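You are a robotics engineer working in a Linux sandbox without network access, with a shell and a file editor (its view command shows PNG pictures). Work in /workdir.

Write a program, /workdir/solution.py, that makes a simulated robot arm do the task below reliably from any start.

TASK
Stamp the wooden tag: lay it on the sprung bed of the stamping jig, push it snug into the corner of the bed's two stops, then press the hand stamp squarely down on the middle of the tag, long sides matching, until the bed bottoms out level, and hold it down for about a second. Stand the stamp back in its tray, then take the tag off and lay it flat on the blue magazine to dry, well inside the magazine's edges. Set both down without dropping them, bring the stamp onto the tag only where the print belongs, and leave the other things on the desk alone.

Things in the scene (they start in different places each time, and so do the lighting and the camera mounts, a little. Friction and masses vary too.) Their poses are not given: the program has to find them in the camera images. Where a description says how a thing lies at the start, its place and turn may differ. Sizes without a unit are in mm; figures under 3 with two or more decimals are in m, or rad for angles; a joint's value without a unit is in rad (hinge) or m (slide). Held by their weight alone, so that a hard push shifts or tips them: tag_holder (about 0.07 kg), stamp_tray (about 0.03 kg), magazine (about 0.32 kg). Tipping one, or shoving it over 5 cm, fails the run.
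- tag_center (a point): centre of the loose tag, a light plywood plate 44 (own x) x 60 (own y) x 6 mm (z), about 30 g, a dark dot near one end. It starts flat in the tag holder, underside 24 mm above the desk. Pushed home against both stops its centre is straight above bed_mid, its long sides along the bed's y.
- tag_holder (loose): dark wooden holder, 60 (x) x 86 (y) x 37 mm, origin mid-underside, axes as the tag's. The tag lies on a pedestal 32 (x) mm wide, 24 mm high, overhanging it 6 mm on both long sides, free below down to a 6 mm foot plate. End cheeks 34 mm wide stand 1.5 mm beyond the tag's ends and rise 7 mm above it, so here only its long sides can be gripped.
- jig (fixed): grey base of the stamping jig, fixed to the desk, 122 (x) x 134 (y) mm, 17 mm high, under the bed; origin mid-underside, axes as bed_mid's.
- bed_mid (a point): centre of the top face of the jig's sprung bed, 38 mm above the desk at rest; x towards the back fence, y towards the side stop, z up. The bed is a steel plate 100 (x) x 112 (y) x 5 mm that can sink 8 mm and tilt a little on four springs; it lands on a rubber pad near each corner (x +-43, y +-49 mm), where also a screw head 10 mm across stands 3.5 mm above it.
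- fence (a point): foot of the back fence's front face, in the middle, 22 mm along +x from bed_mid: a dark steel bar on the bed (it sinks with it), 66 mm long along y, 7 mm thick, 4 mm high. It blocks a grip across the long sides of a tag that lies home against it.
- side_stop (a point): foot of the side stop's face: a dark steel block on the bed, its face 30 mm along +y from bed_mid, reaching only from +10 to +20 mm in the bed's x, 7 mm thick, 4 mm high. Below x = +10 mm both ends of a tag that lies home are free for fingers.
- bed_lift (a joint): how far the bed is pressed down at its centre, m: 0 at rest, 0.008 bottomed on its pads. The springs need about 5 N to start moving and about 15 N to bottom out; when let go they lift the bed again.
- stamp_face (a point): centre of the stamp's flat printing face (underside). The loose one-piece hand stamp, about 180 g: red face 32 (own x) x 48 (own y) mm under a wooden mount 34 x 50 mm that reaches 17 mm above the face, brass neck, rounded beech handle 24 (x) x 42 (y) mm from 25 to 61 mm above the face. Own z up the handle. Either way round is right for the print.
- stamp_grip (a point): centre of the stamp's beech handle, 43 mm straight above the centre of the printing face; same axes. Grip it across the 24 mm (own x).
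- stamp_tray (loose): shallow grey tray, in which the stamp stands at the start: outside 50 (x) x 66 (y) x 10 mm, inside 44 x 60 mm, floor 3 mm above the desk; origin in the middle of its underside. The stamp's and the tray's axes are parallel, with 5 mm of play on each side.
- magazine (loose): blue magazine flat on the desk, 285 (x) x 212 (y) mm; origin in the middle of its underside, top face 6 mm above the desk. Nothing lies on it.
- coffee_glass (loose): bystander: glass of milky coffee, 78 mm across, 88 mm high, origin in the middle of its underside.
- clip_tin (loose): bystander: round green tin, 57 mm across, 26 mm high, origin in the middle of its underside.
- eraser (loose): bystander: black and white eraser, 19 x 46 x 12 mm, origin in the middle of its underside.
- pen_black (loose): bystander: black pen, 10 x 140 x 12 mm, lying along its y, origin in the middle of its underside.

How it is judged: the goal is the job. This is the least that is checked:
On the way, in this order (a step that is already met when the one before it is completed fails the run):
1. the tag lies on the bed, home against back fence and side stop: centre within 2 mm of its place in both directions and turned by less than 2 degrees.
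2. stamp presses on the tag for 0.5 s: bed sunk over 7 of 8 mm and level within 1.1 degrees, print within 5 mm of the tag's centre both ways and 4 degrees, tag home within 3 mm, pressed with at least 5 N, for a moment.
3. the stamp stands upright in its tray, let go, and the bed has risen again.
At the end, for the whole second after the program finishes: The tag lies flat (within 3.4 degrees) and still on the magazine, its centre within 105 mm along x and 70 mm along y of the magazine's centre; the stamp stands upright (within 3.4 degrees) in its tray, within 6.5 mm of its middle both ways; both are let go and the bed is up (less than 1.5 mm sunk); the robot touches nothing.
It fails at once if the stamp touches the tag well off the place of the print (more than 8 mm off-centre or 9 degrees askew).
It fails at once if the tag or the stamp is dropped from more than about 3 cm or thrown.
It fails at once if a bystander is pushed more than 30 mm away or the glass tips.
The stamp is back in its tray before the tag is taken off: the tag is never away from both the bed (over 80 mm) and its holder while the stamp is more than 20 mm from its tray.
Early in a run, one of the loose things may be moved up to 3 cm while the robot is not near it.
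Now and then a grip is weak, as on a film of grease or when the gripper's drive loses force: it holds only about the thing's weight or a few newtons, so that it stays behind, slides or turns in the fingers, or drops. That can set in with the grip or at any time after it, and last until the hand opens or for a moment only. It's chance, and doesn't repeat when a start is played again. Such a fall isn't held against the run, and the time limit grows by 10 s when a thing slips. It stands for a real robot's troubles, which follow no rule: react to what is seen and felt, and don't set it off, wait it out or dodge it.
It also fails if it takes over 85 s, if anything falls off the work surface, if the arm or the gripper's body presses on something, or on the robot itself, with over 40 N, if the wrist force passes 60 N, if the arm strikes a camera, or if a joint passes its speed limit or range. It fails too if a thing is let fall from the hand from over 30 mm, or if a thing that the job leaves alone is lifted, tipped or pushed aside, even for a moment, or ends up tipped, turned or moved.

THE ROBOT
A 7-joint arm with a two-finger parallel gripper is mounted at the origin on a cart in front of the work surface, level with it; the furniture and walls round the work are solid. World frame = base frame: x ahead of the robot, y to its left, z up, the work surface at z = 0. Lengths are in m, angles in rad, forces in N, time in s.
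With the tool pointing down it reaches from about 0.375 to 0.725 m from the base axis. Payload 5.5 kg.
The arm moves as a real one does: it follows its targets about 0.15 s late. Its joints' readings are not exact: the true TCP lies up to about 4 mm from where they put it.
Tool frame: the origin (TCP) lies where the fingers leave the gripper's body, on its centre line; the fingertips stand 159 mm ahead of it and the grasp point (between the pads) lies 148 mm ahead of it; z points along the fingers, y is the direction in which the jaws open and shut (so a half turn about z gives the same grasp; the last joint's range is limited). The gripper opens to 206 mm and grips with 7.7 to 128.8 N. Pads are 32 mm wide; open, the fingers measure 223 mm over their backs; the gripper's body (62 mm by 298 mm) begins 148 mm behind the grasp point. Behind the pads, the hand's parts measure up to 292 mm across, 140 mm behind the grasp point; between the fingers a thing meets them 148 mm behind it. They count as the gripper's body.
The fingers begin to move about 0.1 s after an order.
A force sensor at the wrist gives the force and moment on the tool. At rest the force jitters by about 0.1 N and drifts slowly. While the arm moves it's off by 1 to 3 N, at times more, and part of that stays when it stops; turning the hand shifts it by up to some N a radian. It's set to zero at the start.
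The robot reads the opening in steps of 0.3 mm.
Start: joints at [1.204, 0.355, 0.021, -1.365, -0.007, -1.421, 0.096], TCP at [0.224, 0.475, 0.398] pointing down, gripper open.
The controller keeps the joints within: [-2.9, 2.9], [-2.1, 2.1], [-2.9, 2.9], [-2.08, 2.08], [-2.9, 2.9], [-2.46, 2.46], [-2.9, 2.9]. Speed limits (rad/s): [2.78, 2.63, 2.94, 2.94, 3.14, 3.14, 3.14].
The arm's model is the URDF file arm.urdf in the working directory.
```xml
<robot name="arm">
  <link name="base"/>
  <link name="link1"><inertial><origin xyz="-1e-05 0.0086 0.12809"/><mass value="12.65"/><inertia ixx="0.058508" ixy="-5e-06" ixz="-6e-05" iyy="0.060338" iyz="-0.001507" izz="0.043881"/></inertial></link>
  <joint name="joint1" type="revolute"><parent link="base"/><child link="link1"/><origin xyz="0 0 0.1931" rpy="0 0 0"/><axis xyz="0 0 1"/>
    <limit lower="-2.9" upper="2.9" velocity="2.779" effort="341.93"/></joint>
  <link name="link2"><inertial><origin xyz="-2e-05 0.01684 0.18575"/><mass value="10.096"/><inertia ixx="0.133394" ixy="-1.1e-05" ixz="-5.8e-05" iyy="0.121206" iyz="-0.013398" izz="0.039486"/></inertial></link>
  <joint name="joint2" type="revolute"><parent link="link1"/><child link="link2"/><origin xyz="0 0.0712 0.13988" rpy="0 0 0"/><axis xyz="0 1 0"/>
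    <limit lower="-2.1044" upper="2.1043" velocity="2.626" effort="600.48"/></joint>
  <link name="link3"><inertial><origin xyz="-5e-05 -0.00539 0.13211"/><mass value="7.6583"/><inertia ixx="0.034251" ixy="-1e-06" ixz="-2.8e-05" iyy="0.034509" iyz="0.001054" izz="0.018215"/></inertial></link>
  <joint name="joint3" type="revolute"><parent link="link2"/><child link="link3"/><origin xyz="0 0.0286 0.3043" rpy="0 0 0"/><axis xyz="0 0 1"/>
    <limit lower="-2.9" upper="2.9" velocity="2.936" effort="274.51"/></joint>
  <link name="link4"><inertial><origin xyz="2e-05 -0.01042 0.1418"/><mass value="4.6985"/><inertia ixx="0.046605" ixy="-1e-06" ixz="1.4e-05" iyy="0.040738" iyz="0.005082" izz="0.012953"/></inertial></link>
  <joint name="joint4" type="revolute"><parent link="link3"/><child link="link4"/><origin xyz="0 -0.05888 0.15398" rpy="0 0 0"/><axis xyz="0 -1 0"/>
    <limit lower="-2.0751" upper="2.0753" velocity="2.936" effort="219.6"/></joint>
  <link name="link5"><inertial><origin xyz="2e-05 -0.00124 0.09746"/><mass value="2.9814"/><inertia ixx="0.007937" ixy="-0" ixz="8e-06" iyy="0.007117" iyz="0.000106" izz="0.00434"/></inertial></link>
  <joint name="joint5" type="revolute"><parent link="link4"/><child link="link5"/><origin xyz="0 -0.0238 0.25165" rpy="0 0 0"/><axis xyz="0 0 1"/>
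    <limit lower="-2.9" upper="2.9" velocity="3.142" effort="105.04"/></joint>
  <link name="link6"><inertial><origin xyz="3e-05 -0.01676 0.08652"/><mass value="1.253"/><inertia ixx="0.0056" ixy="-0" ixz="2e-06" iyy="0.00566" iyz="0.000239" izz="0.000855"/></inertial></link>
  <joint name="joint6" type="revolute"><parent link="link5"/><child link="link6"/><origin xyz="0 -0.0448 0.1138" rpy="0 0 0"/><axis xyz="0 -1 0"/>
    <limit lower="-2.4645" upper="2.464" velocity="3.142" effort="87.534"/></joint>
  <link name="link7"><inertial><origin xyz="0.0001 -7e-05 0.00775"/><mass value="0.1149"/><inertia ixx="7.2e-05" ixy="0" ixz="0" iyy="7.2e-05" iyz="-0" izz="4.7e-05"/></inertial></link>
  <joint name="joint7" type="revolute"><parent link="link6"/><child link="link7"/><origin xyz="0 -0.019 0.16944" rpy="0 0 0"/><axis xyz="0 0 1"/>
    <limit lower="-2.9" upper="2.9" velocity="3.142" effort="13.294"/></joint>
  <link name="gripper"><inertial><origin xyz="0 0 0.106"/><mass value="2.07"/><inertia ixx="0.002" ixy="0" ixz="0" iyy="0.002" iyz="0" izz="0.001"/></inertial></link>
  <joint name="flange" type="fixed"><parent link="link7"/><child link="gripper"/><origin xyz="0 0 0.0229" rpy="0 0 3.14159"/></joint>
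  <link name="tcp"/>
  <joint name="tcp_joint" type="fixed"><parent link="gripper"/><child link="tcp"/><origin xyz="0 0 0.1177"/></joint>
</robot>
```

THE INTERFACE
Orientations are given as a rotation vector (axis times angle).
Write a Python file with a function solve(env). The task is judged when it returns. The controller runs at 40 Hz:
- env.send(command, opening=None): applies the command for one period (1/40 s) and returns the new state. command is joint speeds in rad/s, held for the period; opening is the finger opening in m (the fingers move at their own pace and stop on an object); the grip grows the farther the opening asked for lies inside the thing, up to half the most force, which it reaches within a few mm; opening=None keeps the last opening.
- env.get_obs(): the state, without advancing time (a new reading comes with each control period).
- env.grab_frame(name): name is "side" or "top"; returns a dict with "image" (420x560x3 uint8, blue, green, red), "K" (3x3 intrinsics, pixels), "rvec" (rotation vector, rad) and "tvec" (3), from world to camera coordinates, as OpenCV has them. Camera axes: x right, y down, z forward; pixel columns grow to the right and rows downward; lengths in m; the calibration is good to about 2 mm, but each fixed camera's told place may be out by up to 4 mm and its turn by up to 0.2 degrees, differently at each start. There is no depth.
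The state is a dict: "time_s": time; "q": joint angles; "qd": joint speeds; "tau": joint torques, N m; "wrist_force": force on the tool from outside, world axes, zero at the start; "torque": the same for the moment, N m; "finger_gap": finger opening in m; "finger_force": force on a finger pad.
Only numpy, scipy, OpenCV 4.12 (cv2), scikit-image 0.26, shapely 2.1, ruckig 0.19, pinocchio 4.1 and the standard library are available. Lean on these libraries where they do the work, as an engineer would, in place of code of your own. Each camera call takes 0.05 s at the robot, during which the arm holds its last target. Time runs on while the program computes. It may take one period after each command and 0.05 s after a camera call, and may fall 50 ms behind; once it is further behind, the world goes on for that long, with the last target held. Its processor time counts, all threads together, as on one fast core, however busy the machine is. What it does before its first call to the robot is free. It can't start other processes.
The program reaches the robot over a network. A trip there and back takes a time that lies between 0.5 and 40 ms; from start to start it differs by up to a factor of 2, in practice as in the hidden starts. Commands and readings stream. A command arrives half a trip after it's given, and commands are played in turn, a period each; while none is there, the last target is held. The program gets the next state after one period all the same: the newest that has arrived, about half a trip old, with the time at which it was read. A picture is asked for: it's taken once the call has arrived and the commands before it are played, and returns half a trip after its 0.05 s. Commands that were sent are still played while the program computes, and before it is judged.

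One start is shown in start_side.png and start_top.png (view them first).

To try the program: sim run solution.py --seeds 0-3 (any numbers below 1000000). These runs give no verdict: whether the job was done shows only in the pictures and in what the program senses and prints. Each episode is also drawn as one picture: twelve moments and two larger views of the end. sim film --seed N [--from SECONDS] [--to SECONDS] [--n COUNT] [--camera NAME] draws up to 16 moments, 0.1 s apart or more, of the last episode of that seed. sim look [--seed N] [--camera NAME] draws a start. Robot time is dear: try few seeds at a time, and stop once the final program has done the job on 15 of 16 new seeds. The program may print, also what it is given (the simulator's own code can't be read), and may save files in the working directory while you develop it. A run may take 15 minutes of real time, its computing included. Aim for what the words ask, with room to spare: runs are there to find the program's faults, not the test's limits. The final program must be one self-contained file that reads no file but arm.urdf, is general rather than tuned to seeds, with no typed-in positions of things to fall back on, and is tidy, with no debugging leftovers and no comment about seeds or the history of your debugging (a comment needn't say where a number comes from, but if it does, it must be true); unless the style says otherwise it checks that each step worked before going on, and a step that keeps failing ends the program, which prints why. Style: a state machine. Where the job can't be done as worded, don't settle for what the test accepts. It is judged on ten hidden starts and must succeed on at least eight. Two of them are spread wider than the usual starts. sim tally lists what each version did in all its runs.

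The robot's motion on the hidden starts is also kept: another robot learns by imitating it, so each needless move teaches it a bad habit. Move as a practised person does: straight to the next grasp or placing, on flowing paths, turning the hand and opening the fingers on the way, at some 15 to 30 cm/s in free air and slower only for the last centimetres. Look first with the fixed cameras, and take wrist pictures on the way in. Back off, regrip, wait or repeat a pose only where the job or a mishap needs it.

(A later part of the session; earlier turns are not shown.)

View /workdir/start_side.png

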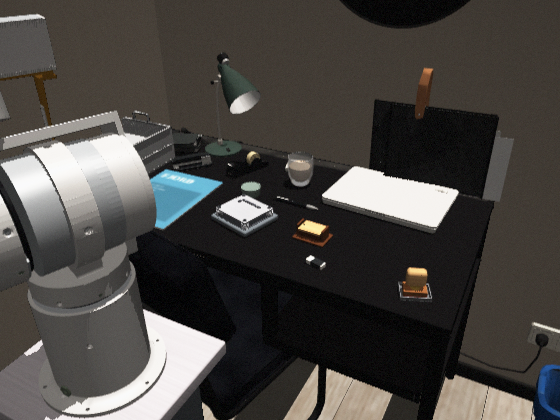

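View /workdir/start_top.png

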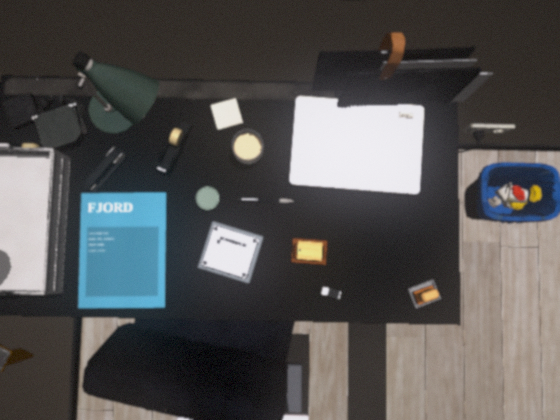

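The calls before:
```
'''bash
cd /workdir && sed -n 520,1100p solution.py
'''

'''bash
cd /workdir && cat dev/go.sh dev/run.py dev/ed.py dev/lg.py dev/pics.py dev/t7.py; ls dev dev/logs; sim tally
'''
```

```text
    def search(self, name, top, side):
        """Look all over the desk for a fallen tag or stamp, however it lies."""
        self.pose.pop(name, None)
        shape = SHAPES[name]
        lying = {"tag": [frame()],
                 "stamp": [frame(), frame(lean=95 * DEG), frame(lean=96 * DEG) @ frame(yaw=np.pi / 2)]}
        starts = []
        for blob, width, length in wood_blobs(top, self.desk + 30 * MM):
            if not (15 * MM < width < 75 * MM and 30 * MM < length < 95 * MM):
                continue
            floor = self.heights(blob[:2, 3])[0]
            for rest, quarter in itertools.product(lying[name], range(4)):
                if quarter > 1 and tilt_of(rest) == 0:
                    continue
                pose = frame(yaw=yaw_of(blob) + quarter * np.pi / 2) @ rest
                pose = frame(z=floor - apply(pose, shape.corners)[:, 2].min()) @ pose
                middle = apply(pose, shape.middle)
                sight = blob[:3, 3] - top.eye
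                seen = top.eye + sight * (middle[2] - top.eye[2]) / sight[2]
                starts.append(frame(*(seen - middle)) @ pose)
        others = self.solids()
        rough = sorted((fit([top], shape, start, flat(12 * MM, 12 * DEG), others, rounds=(1, 0.3))
                        for start in starts), key=lambda match: -match.support)
        free = (3 * MM, 3 * MM, 4 * MM, 10 * DEG, 10 * DEG, 4 * DEG)
        return best_fit([top, side], shape, [frame(z=lift) @ match.pose for match in rough[:4]
                                             for lift in (0, 6 * MM, 12 * MM)], free, others)


# ---------------------------------------------------------------- motion

CRUISE_SPEED = 0.3
CLIMB_SPEED = 0.2
ACCELERATION = 0.8
JERK = 5.0
TURN_RADIUS = 0.19          # a turn is timed like a move along an arc of this radius
INNER_REACH = 0.45          # long moves bow outward to keep this far from the base
WRIST_RANGE = 2.8
CAMERA_TIME = 0.05
KNOCK_FORCE = 12.0
SLOW_ZONE = 4 * MM          # the end of every descent
HAND_TO_TCP = frame(z=FINGER_LENGTH, yaw=np.pi / 2, lean=np.pi)


class Stroke:
    """A jerk-limited move of the hand's five coordinates, from rest to rest."""

    def __init__(self, change, speed, bow=0.0):
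        self.change, self.bow, self.start = change, bow, 0.0
        self.length = max(np.linalg.norm(change[:3]),
                          np.abs(change[3:]).max() * TURN_RADIUS, 1e-6)
        limits = ruckig.InputParameter(1)
        limits.current_position, limits.target_position = [0.0], [self.length]
        limits.max_velocity = [speed]
        limits.max_acceleration, limits.max_jerk = [ACCELERATION], [JERK]
        self.profile = ruckig.Trajectory(1)
        ruckig.Ruckig(1).calculate(limits, self.profile)

    @property
    def end(self):
        return self.start + self.profile.duration

    def at_share(self, share):
        return share * self.change + 4 * share * (1 - share) * self.bow

    def at_time(self, time):
        elapsed = np.clip(time - self.start, 0, self.profile.duration)
        return self.at_share(self.profile.at_time(elapsed)[0][0] / self.length)

    def time_for(self, distance):
        """How long it takes to cover the first `distance`."""
        if distance <= 0:
            return 0.0
        return self.profile.get_first_time_at_position(0, min(distance, 0.98 * self.length))


def vertical(rise):
    return np.array([0, 0, rise, 0, 0])


def level(change):
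    return change * [1, 1, 0, 1, 1]


class Arm:
    """Drives the fingertips' (x, y, z, yaw, lean) along a sum of overlapping strokes."""

    def __init__(self, env):
        self.env = env
        urdf = os.path.join(os.path.dirname(os.path.abspath(__file__)), "arm.urdf")
        self.model = pin.buildModelFromUrdf(urdf if os.path.exists(urdf) else "arm.urdf")
        self.data = self.model.createData()
        self.tcp = self.model.getFrameId("tcp")
        self.state = env.get_obs()
        self.history = collections.deque([self.state], maxlen=16)
        self.joints = self.state["q"].copy()
        self.target = self.origin = coordinates(self.hand_pose(self.joints))
        self.strokes = []
        self.clock = 0.0
        self.opening = None
        self.watch = None       # called after every period
        self.contact = None     # where the hand last bore on something, until it has left

    def hand_pose(self, joints):
        pin.framesForwardKinematics(self.model, self.data, joints)
        return self.data.oMf[self.tcp].homogeneous @ np.linalg.inv(HAND_TO_TCP)

    @property
    def hand(self):
        return self.hand_pose(self.state["q"])

    @property
    def goal(self):
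        """Where the strokes under way will end."""
        return self.origin + sum(stroke.change for stroke in self.strokes)

    @property
    def end(self):
        return max((stroke.end for stroke in self.strokes), default=self.clock)

    def solve_joints(self, target, joints):
        """Inverse kinematics with the third joint left where it is."""
        wanted = frame(*target) @ HAND_TO_TCP
        free = [0, 1, 3, 4, 5, 6]
        joints = joints.copy()
        for _ in range(2):
            jacobian = pin.computeFrameJacobian(self.model, self.data, joints, self.tcp,
                                                pin.LOCAL_WORLD_ALIGNED)[:, free]
            now = self.hand_pose(joints) @ HAND_TO_TCP
            error = np.r_[wanted[:3, 3] - now[:3, 3], pin.log3(wanted[:3, :3] @ now[:3, :3].T)]
            joints[free] += np.linalg.solve(jacobian.T @ jacobian + 1e-5 * np.eye(6),
                                            jacobian.T @ error)
            joints = np.clip(joints, self.model.lowerPositionLimit + 0.02,
                             self.model.upperPositionLimit - 0.02)
        return joints

    def nearest(self, poses):
        """Of equally good hand poses, the coordinates reached with the least turn."""
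        options = []
        for pose, laps in itertools.product(poses, (-1, 0, 1)):
            goal = coordinates(pose)
            turn = wrap(goal[3] - self.target[3]) + 2 * np.pi * laps
            goal[3] = self.target[3] + turn
            swing = np.arctan2(goal[1], goal[0]) - np.arctan2(self.target[1], self.target[0])
            wrist = abs(self.joints[6] + swing - turn)
            options.append((wrist > WRIST_RANGE, abs(turn), goal))
        return min(options, key=lambda option: option[:2])[2]

    def step(self, pace=1.0):
        self.clock += DT * pace
        self.target = self.origin + sum(stroke.at_time(self.clock) for stroke in self.strokes)
        if self.clock >= self.end:
            self.origin, self.strokes = self.target, []
        speeds = (self.solve_joints(self.target, self.joints) - self.joints) / DT
        speeds /= max(1.0, np.max(np.abs(speeds) / (0.8 * self.model.velocityLimit)))
        self.joints += speeds * DT
        self.state = self.env.send(speeds, self.opening)
        if self.contact is not None and np.linalg.norm(self.hand[:3, 3] - self.contact) > 8 * MM:
            self.contact = None
            self.history.clear()
        self.history.append(self.state)
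        if self.watch:
            self.watch()

    def add(self, stroke, start=0.0):
        stroke.start = max(start, self.clock)
        self.strokes.append(stroke)
        return stroke

    def slide(self, velocity):
        """One period at a given (x, y, z) velocity."""
        self.origin = self.origin + np.r_[velocity, 0, 0] * DT
        self.step()

    def unloaded_force(self):
        """What the wrist sensor has lately been reading, its offset being unsteady."""
        states = list(self.history)
        return np.median([state["wrist_force"] for state in states[:-4] or states], axis=0)

    def run(self, until=None, limit=KNOCK_FORCE):
        """Follow the strokes; running into something is a mishap."""
        until = self.end if until is None else until
        while self.clock < until:
            self.step()
            force = np.linalg.norm(self.state["wrist_force"] - self.unloaded_force())
            if force > (limit if self.contact is None else 35):
                self.give_way()
                raise Mishap("the hand ran into something")

    def wait(self, seconds):
        for _ in range(round(seconds / DT)):
            self.step()

    def halt(self):
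        """Slow down along the path and forget the rest of it."""
        if self.strokes:
            for pace in np.linspace(1, 0, 9)[1:]:
                self.step(pace)
        self.origin, self.strokes = self.target, []

    def give_way(self, axes=(1, 1, 1)):
        """Stop on contact: take back the lead that the target has over the hand."""
        self.origin, self.strokes = self.target, []
        self.contact = self.hand[:3, 3]
        lead = (self.target[:3] - self.contact) * axes
        for share in (0.7, 0.3):
            self.slide(-lead * share / DT)

    def cross(self, goal, height, leave):
        """Rise to `height` and, from the height `leave` on, cross to above the goal."""
        start = self.goal
        across = self.crossing(goal)
        rise = height - start[2]
        if rise > 0:
            climb = self.add(Stroke(vertical(rise), CLIMB_SPEED), self.end - 0.15)
            return self.add(across, climb.start + climb.time_for(leave - start[2]))
        if rise < -20 * MM:
            across = Stroke(across.change + vertical(rise), CRUISE_SPEED, across.bow)
        return self.add(across)

    def crossing(self, goal):
        start = self.goal
        middle = (start[:2] + goal[:2]) / 2
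        radius = min(INNER_REACH + 0.03, np.hypot(*start[:2]), np.hypot(*goal[:2]))
        bow = middle * max(0.0, radius / np.hypot(*middle) - 1)
        return Stroke(level(goal - start), CRUISE_SPEED, np.r_[bow, 0, 0, 0])

    def descend(self, height, enter):
        """Go down to `height`, straight down from the height `enter` on.

        Returns the time at which there is last room to think again.
        """
        top = self.goal[2]
        down = Stroke(vertical(height - top), CLIMB_SPEED)
        self.add(down, self.end - 0.08 - down.time_for(top - enter))
        return down.start + max(0.1, down.time_for(top - enter - 25 * MM))

    def ease_in(self):
        """Finish a descent slowly: after a quick stop the joints stick short of the target."""
        height = self.goal[2] - SLOW_ZONE
        self.add(Stroke(vertical(-SLOW_ZONE), 20 * MM), self.end - 0.12)
        self.run(limit=7)
        for _ in range(12):
            if self.hand[2, 3] < height + 2.5 * MM:
                break
            self.step()

    def touch_down(self, expected, speed):
        """Creep on from the end of a descent until something is felt.

        Returns the height of the touch and the wrist force from before it.
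        """
        start, above = self.end - 0.12, self.goal[2] - expected
        self.add(Stroke(vertical(-25 * MM), speed), start)
        self.add(Stroke(vertical(min(0, 0.6 * (SLOW_ZONE - above))), 12 * MM), start)
        doubted = np.inf
        while self.strokes:
            before = self.hand[2, 3]
            self.step()
            height, unloaded = self.hand[2, 3], self.unloaded_force()
            slow = before - height < 25 * MM * DT and height < expected + 12 * MM
            if self.state["wrist_force"][2] - unloaded[2] < (2.8 if slow else 7):
                continue
            if height < expected + SLOW_ZONE or abs(height - doubted) < MM:
                return height, unloaded
            # Too early: it may be only the sensor's error on the move.
            self.give_way((0, 0, 1))
            self.wait(0.15)
            if self.state["wrist_force"][2] - unloaded[2] > 3:
                return height, unloaded
            doubted, self.contact = height, None
            self.add(Stroke(vertical(expected - 20 * MM - self.goal[2]), speed))
        raise Mishap("nothing was felt where the hand should have touched down")

    def picture(self, camera, shift):
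        """A View that knows where the robot was when it was taken."""
        view = View(self.env.grab_frame(camera), shift)
        before, self.state = self.state, self.env.get_obs()
        times = before["time_s"], self.state["time_s"]
        share = np.interp(times[1] - CAMERA_TIME, times, (0, 1))
        hand = self.hand_pose(before["q"] + share * (self.state["q"] - before["q"]))
        view.robot = [(hand_shape(self.state["finger_gap"]), hand)]
        view.robot += [(link, self.data.oMi[i].homogeneous) for i, link in enumerate(LINKS, 1)]
        return view


# ---------------------------------------------------------------- the job

TRIES = 4                   # failures of one step that end the job
HEADROOM = 28 * MM          # between what is carried and what it passes over
LOW_CLUTTER = 30 * MM       # pen, eraser and tin are all lower than this
SQUEEZE = 6 * MM            # the opening is asked for this far inside the thing
HALF_TURN = frame(yaw=np.pi)

LAY_PLACE = (-18 * MM, -9 * MM)     # on the bed, with room for a finger before the fence
PUSH_GAP = 50 * MM          # the fingertips then push in line with fence and side stop
PUSH_HEIGHT = 2 * MM
PUSH_RUN_UP = 6 * MM
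FENCE_FORCE = 3.0
STOP_FORCE = 5.0
PRESS_FORCE = 21.0
PRESS_TIME = 1.1


class Job:
    """Each state is a method that does one step, checks it and returns the next state."""

    def __init__(self, env):
        self.arm = Arm(env)
        self.scene = Scene()
        self.held = None        # name of the thing in the hand
        self.grip = None        # its pose in the hand
        self.leave = 0.0        # height from which the hand is free to move sideways
        self.jig_felt = False   # the scene has been lined up with the hand by touch
        self.printed = False

    def run(self):
        failures = collections.Counter()
        state = self.survey
        while state:
            self.say(state.__name__)
            try:
                state = state()
            except Mishap as mishap:
                self.say(f"  {mishap}")
                failures[state] += 1
                if failures[state] >= TRIES:
                    raise GiveUp(f"{state.__name__} failed {TRIES} times: {mishap}") from mishap
                self.arm.watch = None
                self.arm.halt()
                self.arm.watch = self.check_grip if self.held else None
                state = mishap.then or state
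        self.say("done")

    def say(self, text):
        print(f"{self.arm.state['time_s']:5.1f} s  {text}")

    # ---- states

    def survey(self):
        self.scene.survey(self.look("top"), self.look("side"))
        return self.pick_tag

    def pick_tag(self):
        self.reach_for("tag", self.plan_tag_grip)
        if self.printed:
            self.check_stamp_in_tray()
        self.take("tag")
        return self.set_out_tag if self.printed else self.lay_tag

    def lay_tag(self):
        miss = self.set_down("jig", lambda: self.bed @ frame(*LAY_PLACE),
                             creep=12 * MM, play=5 * MM)
        if abs(miss) > 5 * MM or tilt_of(self.grip) > DEG:
            raise Mishap("the tag did not come down flat on the bed", self.find_tag)
        laid = self.scene.pose["tag"]
        self.scene.raise_desk(miss, self.bed[:3, 3])
        self.scene.pose["tag"] = frame(z=miss) @ laid
        return self.push_home

    def push_home(self):
        """Take the tag's near corner between the open fingertips and push it home."""
        arm, bed = self.arm, self.bed
        corner = np.r_[-TAG_SIZE[:2] / 2, PUSH_HEIGHT]
        pusher = frame(*corner, yaw=-np.pi / 4) @ frame(y=(PUSH_GAP - PAD_WIDTH) / 2)
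        lies = apply(relative(bed, self.scene.pose["tag"]), SHAPES["tag"].corners)[:, :2].min(0)
        start = bed @ frame(*(lies - corner[:2] - PUSH_RUN_UP)) @ pusher
        goal = arm.nearest([start, start @ HALF_TURN])
        above = bed[2, 3] + TAG_SIZE[2] + 3 * MM
        near = np.hypot(*(goal - arm.goal)[:2]) < 60 * MM
        arm.cross(goal, above + 6 * MM if near else self.headroom(goal), self.leave)
        arm.descend(goal[2] + SLOW_ZONE, above)
        self.open_on_the_way(PUSH_GAP)
        self.leave = above
        arm.ease_in()

        try:
            felt = self.push_into_corner((bed @ pusher)[:3, 3])
        finally:
            # Opening lets go with no drag on the tag, unlike drawing the hand back.
            arm.opening = PUSH_GAP + 12 * MM
            arm.give_way((1, 1, 0))
            arm.wait(0.1)
            arm.add(Stroke(np.r_[bed[:3, :3] @ [-3 * MM, -3 * MM, 0], 0, 0], CLIMB_SPEED))
        self.say(f"  stops felt {felt / MM} mm")
        if np.abs(felt).max() > 6 * MM:
            raise Mishap("the tag stopped short of the corner", self.find_tag)
        self.scene.shift(bed[:3, :3] @ [*felt, 0])
        self.scene.pose["tag"], self.jig_felt = self.bed, True
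        return self.pick_stamp

    def pick_stamp(self):
        self.reach_for("stamp", self.plan_stamp_grip)
        if not self.printed:
            self.check_tag_home()
        self.take("stamp")
        return self.return_stamp if self.printed else self.press

    def press(self):
        arm = self.arm
        expected = self.bring("jig", lambda: self.bed @ frame(z=TAG_SIZE[2]), printing=True)
        touched, unloaded = arm.touch_down(expected, 14 * MM)
        self.say(f"  miss {(touched - expected) / MM:.1f} at {relative(self.bed, arm.hand @ self.grip)[:2, 3] / MM}")
        arm.origin, arm.strokes = arm.target, []
        held_down = 0.0
        while held_down < PRESS_TIME:
            force = arm.state["wrist_force"][2] - unloaded[2]
            if force < PRESS_FORCE - (3 if held_down else 0):
                held_down = 0.0
                arm.slide([0, 0, -np.interp(force, (7, 13), (14 * MM, 3 * MM))])
            else:
                held_down += DT
                arm.step()
            if touched - arm.target[2] > 35 * MM:
                raise Mishap("the bed does not bottom out", self.return_stamp)
        sunk = touched - arm.hand[2, 3]
        self.say(f"  held down with {force:.0f} N, {sunk / MM:.1f} mm deep")
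        self.printed = sunk > BED_TRAVEL - 2 * MM
        self.refresh("tray")
        arm.add(Stroke(vertical(touched + 5 * MM - arm.target[2]), 0.04))
        arm.run(arm.end - 0.15, limit=np.inf)
        arm.contact, self.leave = arm.hand[:3, 3], touched + 10 * MM
        if not self.printed:
            raise Mishap("the bed stopped before it was down", self.return_stamp)
        return self.return_stamp

    def return_stamp(self):
        self.set_down("tray", lambda: self.scene.pose["tray"] @ frame(z=TRAY_FLOOR),
                      creep=7 * MM, play=10 * MM)
        if not self.printed:
            return self.pick_stamp
        self.scene.spot_magazine(self.refresh("tag"))
        return self.pick_tag

    def set_out_tag(self):
        # With the jaws along the magazine, the gripper's long body stays over free desk.
        across_ends = abs(self.grip[0, 1]) > 0.5
        place = self.scene.pose["magazine"] @ frame(z=MAGAZINE_TOP,
                                                    yaw=0 if across_ends else np.pi / 2)
        self.set_down("magazine", lambda: place, creep=7 * MM, play=10 * MM)
        return self.withdraw

    def withdraw(self):
        self.arm.add(Stroke(vertical(0.07), CLIMB_SPEED))
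        self.arm.run()
        tag, _ = self.observe("tag")
        if tag is None or not self.on_magazine(tag):
            raise Mishap("the tag is not seen lying on the magazine", self.find_tag)
        return None

    def find_tag(self):
        tag = self.find("tag")
        if self.printed:
            return None if self.on_magazine(tag) else self.pick_tag
        on_bed = relative(self.bed, tag)
        x, y, z = on_bed[:3, 3] / MM
        pushable = (tilt_of(on_bed) < 3 * DEG and abs(wrap(yaw_of(on_bed), np.pi)) < 12 * DEG
                    and -30 < x < 2 and -14 < y < (2 if x > -8 else -4) and abs(z) < 2)
        return self.push_home if pushable else self.pick_tag

    def find_stamp(self):
        stamp = self.find("stamp")
        if tilt_of(stamp) > 40 * DEG:
            raise GiveUp("the stamp has fallen over")
        if self.printed and self.in_tray(stamp):
            return self.pick_tag
        return self.pick_stamp

    # ---- looking

    @property
    def bed(self):
        return self.scene.pose["jig"] @ frame(z=BED_TOP)

    def look(self, camera, at=None):
        """A picture, lined up with the scene around a thing or else around the hand."""
        near = (self.scene.pose[at] if at else self.arm.hand)[:3, 3]
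        return self.arm.picture(camera, self.scene.camera_shift(camera, near))

    def observe(self, name):
        """A thing's pose (None if unseen) and the top view, using the clearer camera."""
        top = view = self.look("top")
        if top.share_seen(SHAPES[name], self.scene.pose[name]) < 0.9:
            view = self.look("side", at=name)
        return self.scene.track(name, view), top

    def refresh(self, name):
        pose, top = self.observe(name)
        if pose is not None:
            self.scene.pose[name] = pose
        return top

    def look_at_hand(self, at):
        """A side picture, and the hand's pose as it appears there (None if hidden).

        Until the jig has been felt, this also lines the scene up with the hand.
        """
        view = self.look("side", at)
        shape, hand = view.robot[0]
        held = [(SHAPES[self.held], hand @ self.grip)] if self.held else []
        match = fit([view.fingers_only()], shape, hand, flat(20 * MM, 0), held)
        self.say(f"  fingers {(match.pose - hand)[:2, 3] / MM} {match.support:.2f}")
        if match.support < 0.55:
            return view, None
        if not self.jig_felt:
            error = (match.pose - hand)[:3, 3]
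            self.scene.shift(-error)
            view.eye = view.eye - error
            return view, hand
        view.robot[0] = shape, match.pose
        return view, match.pose

    def inspect_grip(self, at):
        """See how the thing sits in the fingers; True if it has turned in them."""
        view, hand = self.look_at_hand(at)
        if hand is None:
            return False
        name, shape, expected = self.held, SHAPES[self.held], hand @ self.grip
        pads = hand @ frame(z=PAD_MIDDLE if name == "stamp" else TAG_SIZE[2] / 2)
        others = self.scene.solids(name)
        reach = (0, 10 * MM, 6 * MM, 12 * DEG, 0, 0)
        match = fit([view], shape, expected, reach, others, pads)
        if match.support < self.scene.SURE[name]:
            starts = [twisted(expected, (0, 0, drop, turn, 0, 0), pads)
                      for drop, turn in grid(np.arange(-2, 2) * 10 * MM, np.arange(-2, 3) * 20 * DEG)]
            match = best_fit([view], shape, starts, reach, others, pads)
        slip = coordinates(relative(pads, match.pose) @ np.linalg.inv(relative(pads, expected)))
        self.say(f"  slip {slip[1:3] / MM} {slip[4] / DEG:.1f} {match.support:.2f}")
        if match.support < 0.55:
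            return False
        if abs(slip[4]) > (4.5 if name == "stamp" else 8) * DEG:
            self.grip = relative(hand, match.pose)
            return True
        square = hand @ frame(*slip[:3]) @ self.grip
        seen = fit([view], shape, square, (0, 4 * MM, 4 * MM, 0, 0, 0), others, pads, (1, 0.3)).pose
        _, along, up = relative(hand, seen)[:3, 3] - self.grip[:3, 3]
        self.say(f"  along {along / MM:.1f} up {up / MM:.1f} grip z {self.grip[2, 3] / MM:.1f}")
        self.grip = frame(0, along, up if abs(up) > 2 * MM else 0) @ self.grip
        return False

    def find(self, name):
        """Locate a thing that has got away, standing aside if the hand hides it."""
        arm, scene = self.arm, self.scene
        if name in scene.pose:
            pose, _ = self.observe(name)
            if pose is not None and tilt_of(pose) < DEG:
                scene.pose[name] = pose
                return pose
        bearing = min(np.arctan2(arm.target[1], arm.target[0]) + 0.6, 1.15)
        aside = np.array([0.5 * np.cos(bearing), 0.5 * np.sin(bearing), 0.17,
                          arm.target[3], 0.0])
        arm.cross(arm.nearest([frame(*aside), frame(*aside) @ HALF_TURN]), aside[2], self.leave)
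        arm.run()
        match = scene.search(name, self.look("top"), self.look("side", at="jig"))
        self.say(f"  search {match.pose[:3, 3] / MM} {tilt_of(match.pose) / DEG:.1f} {match.support:.2f}")
        if match.support < 0.55:
            raise Mishap(f"the {name} is not to be seen")
        scene.pose[name] = match.pose
        return match.pose

    # ---- checks

    def check_grip(self):
        """Runs every period while something is held."""
        state = self.arm.state
        if state["finger_gap"] < self.arm.opening + SQUEEZE / 3:
            name, self.held, self.arm.watch = self.held, None, None
            raise Mishap(f"the {name} has slipped out of the fingers",
                         self.find_tag if name == "tag" else self.find_stamp)

    def check_tag_home(self):
        tag, _ = self.observe("tag")
        if tag is None:
            raise Mishap("the tag is not seen on the bed", self.find_tag)
        off = coordinates(relative(self.bed, tag))
        self.say(f"  tag off {off[:2] / MM} {wrap(off[3], np.pi) / DEG:.1f}")
        if np.abs(off[:2]).max() > 2.5 * MM or abs(wrap(off[3], np.pi)) > 3 * DEG:
            self.scene.pose["tag"] = tag
            raise Mishap("the tag is not home", self.find_tag)

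    def check_stamp_in_tray(self):
        stamp, _ = self.observe("stamp")
```

```text
#!/bin/bash
cd /workdir; sim run dev/run.py --seeds $1 > dev/out.txt 2>&1
awk '/^seed [0-9]+:/{s=$2; gsub(":","",s)} /LOG/{print "mv dev/logs/"$2".pkl dev/logs/seed"s".pkl"}' dev/out.txt | sh
cat dev/out.txt >> dev/all.txt; grep -v "printed:\|LOG" dev/out.txt
import sys,os,pickle,time,numpy as np,traceback
sys.path.insert(0,'/workdir')
import importlib.util
spec=importlib.util.spec_from_file_location('solution','/workdir/solution.py'); S=importlib.util.module_from_spec(spec); spec.loader.exec_module(S)
np.set_printoptions(precision=1,suppress=True)
class Rec:
    def __init__(s,env): s.env=env; s.F=None; s.job=None; s.buf=[]
    def put(s,x):
        s.buf.append(x)
        if s.F:
            for b in s.buf: pickle.dump(b,s.F)
            s.buf=[]; s.F.flush()
    def get_obs(s): return s.env.get_obs()
    def send(s,c,o=None):
        r=s.env.send(c,o); s.put(('s',r,s.job.arm.target.copy(),o)); return r
    def grab_frame(s,n):
        f=s.env.grab_frame(n)
        if s.F is None:
            k='%07d'%int(abs(f['tvec'][0]*1e9)%1e7); print('LOG',k); s.F=open(f'/workdir/dev/logs/{k}.pkl','wb')
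        j=s.job
        s.put(('f',n,f,s.env.get_obs(),j.arm.state,{k:v.copy() for k,v in j.scene.pose.items()},{n:j.shift_used},j.held,j.grip)); return f
def solve(env):
    r=Rec(env); S.cv2.setNumThreads(1)
    j=r.job=S.Job(r); say=j.say
    def say2(t): say(t); r.put(('m',j.arm.state['time_s'],t))
    j.say=say2
    pic=j.arm.picture
    def pic2(c,sh): j.shift_used=sh.copy(); return pic(c,sh)
    j.arm.picture=pic2
    if os.path.exists('/workdir/dev/inject.py'): exec(open('/workdir/dev/inject.py').read(),dict(S=S,j=j,r=r,np=np))
    try: j.run()
    except S.GiveUp as e: print('gave up:',e)
s=open('/workdir/solution.py').read()
def rep(a,b):
    global s
    assert s.count(a)==1,(s.count(a),a)
    s=s.replace(a,b)
def between(a,b,new):
    global s
    assert s.count(a)==1,(s.count(a),a)
    i=s.index(a); j=s.index(b,i); s=s[:i]+new+s[j:]
def save(): open('/workdir/solution.py','w').write(s)
import sys,pickle,numpy as np; sys.path.insert(0,'/workdir'); from solution import *
np.set_printoptions(precision=1,suppress=True,linewidth=200)
def load(seed):
    L=[];F=open(f'/workdir/dev/logs/seed{seed}.pkl','rb')
    try:
        while 1: L.append(pickle.load(F))
    except Exception: pass
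    return L
class E:
    def __init__(s,o): s.o=o
    def get_obs(s): return s.o
    def grab_frame(s,n): s.o=s.after; return s.f
def mkarm(L): return Arm(E([x for x in L if x[0]=='s'][0][1]))
def view(arm,x):
    arm.env.f=x[2]; arm.env.after=x[3]; arm.state=x[4]; v=arm.picture(x[1],x[6][x[1]]); v.raw=x[2]['image']; return v
def draw(v,items,c,size=(70,70),k=6):
    u=v.project(c).round().astype(int); x0,y0=max(0,u[0]-size[0]//2),max(0,u[1]-size[1]//2)
    src=np.pad(v.raw,((0,300),(0,300),(0,0)))
    im=cv2.resize(np.uint8(255*(src[y0:y0+size[1],x0:x0+size[0]]/255)**.7),None,fx=k,fy=k,interpolation=cv2.INTER_NEAREST)
    for i,(s,T) in enumerate(items):
        if len(s.points)<5: continue
        for p in v.outline(s,T,items[:i]+items[i+1:]+v.robot[1:])[1]: cv2.circle(im,tuple(((p-[x0,y0]+.5)*k).astype(int).tolist()),1,[(0,255,0),(255,0,255),(255,255,0)][i%3],-1)
    return im
if __name__=='__main__':
    L=load(sys.argv[1]); a,b=float(sys.argv[2]),float(sys.argv[3]); n=int(sys.argv[4]); ref=sys.argv[5] if len(sys.argv)>5 else None
    arm=mkarm(L); B=np.eye(4); i=0
    for x in L:
        if x[0]=='f' and ref in x[5] and x[3]['time_s']<a: B=x[5][ref]
        if x[0]=='m' and a<x[1]<b: print('    ##',x[2])
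        if x[0]=='f' and a<x[3]['time_s']<b: print('    pic',x[1],x[4]['time_s'],x[3]['time_s'])
        if x[0]=='s' and a<x[1]['time_s']<b:
            i+=1
            if i%n==0:
                o=x[1]; H=arm.hand_pose(o['q'])
                print('%.3f'%o['time_s'],'cmd',relative(B,frame(*x[2]))[:3,3]*1e3,'act',relative(B,H)[:3,3]*1e3,'%.1f'%(yaw_of(relative(B,H))/DEG),'F',o['wrist_force']@B[:3,:3],'gap %.1f %.0f'%(o['finger_gap']*1e3,o['finger_force']))
from lg import *
L=load(sys.argv[1]); arm=mkarm(L); a,b=float(sys.argv[2]),float(sys.argv[3]); ims=[]; name=sys.argv[4] if len(sys.argv)>4 else None
for x in L:
    if x[0]=='f' and a<x[3]['time_s']<b and x[5]:
        v=view(arm,x); H=v.robot[0][1]; it=[v.robot[0]]
        if x[7]: it.append((SHAPES[x[7]],H@x[8]))
        it+=[(SHAPES[k],T) for k,T in x[5].items() if k!=x[7] and k not in('glass','magazine')]
        c=x[5][name][:3,3]+[0,0,.02] if name in x[5] else H[:3,3]-[0,0,.02]
        im=draw(v,it,c,(90,90),6); cv2.putText(im,'%s %.1f'%(x[1],x[3]['time_s']),(5,20),0,.7,(0,255,255),2); ims.append(im)
        print(x[1],x[4]['time_s'],x[3]['time_s'])
while len(ims)%3: ims.append(ims[0]*0)
cv2.imwrite('/workdir/pics/a.png',np.vstack([np.hstack(ims[i:i+3]) for i in range(0,min(len(ims),12),3)]))
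from lg import *
import time
R={}
for seed in sys.argv[1:]:
    L=load(seed); arm=mkarm(L); last=None; n=0; truth=None
    for x in L:
        if x[0]=='s': last=x[1]
        if x[0]=='m' and 'gap' in x[2]: hz=arm.hand_pose(last['q'])[2,3]; truth={'43':.024,'23':.003,'59':.038}.get(x[2].split()[1][:2],0)-hz
        if x[0]=='m' and 'held down' in x[2] and float(x[2].split()[-3])>9: truth=None
        if x[0]=='f' and x[1]=='side' and x[7] and truth is not None:
            v=view(arm,x); sh,H=v.robot[0]; G=x[8].copy(); G[2,3]=truth; hl=[(SHAPES[x[7]],H@G)]
            m=fit([v.fingers_only()],sh,H,flat(.02,0),hl); out=[]
            hl=[(SHAPES[x[7]],m.pose@G)]
            m2=fit([v],sh,m.pose,flat(.006,0),hl,rounds=(1,.3),any_step=True)
            for mm in(m,m2):
                v.robot[0]=(sh,mm.pose); oth=[(SHAPES[k],T) for k,T in x[5].items() if k!=x[7]]
                a=fit([v],SHAPES[x[7]],mm.pose@G,(0,.008,.006,0,0,0),oth,mm.pose)
                b=fit([v],SHAPES[x[7]],a.pose,(0,.002,.002,0,0,0),oth,mm.pose,rounds=(1,.3),any_step=True)
                for c in(a,b): out+=list((relative(mm.pose,c.pose)[:3,3]-G[:3,3])[1:]*1e3)
            print(seed,'%5.1f'%x[3]['time_s'],x[7],np.array(out),'%.2f %.2f'%(m.support,a.support)); R.setdefault(x[7],[]).append(out)
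for k,r in R.items(): print(k,np.median(r,0),np.std(r,0))
dev:
all.txt
ed.py
exp1.pkl
exp1.py
go.sh
grab.py
j.pkl
kin.py
lg.py
logs
map.txt
mont.py
out.txt
p1.py
p2.py
p3.py
pics.py
run.py
seed0.pkl
seed1.pkl
seed10.pkl
seed11.pkl
seed2.pkl
seed3.pkl
seed4.pkl
seed5.pkl
seed6.pkl
seed7.pkl
seed8.pkl
seed9.pkl
t1.py
t2.py
t3.py
t4.py
t5.py
t6.py
t7.py
vis.py
zoom.py

dev/logs:
seed0.pkl
seed1.pkl
seed2.pkl
seed3.pkl
seed4.pkl
seed5.pkl
version 1, dev/grab.py: 2 runs, on seeds 0-1; peak wrist force 0 N, highest fall 0 mm, largest shift of a thing to be left alone 0 mm
version 2, dev/grab.py: 12 runs, on seeds 0-11; peak wrist force 0 N, highest fall 0 mm, largest shift of a thing to be left alone 0 mm
version 3, dev/exp1.py: 1 runs, on seeds 0; peak wrist force 61 N, highest fall 0 mm, largest shift of a thing to be left alone 0 mm
version 4, dev/exp1.py: 1 runs, on seeds 0; peak wrist force 29 N, highest fall 0 mm, largest shift of a thing to be left alone 2 mm
version 5, dev/run.py: 7 runs, on seeds 0-3; peak wrist force 66 N, highest fall 14 mm, largest shift of a thing to be left alone 3 mm
version 6, dev/run.py: 4 runs, on seeds 2-5; peak wrist force 68 N, highest fall 1 mm, largest shift of a thing to be left alone 4 mm
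The program as it stands hasn't run.
```

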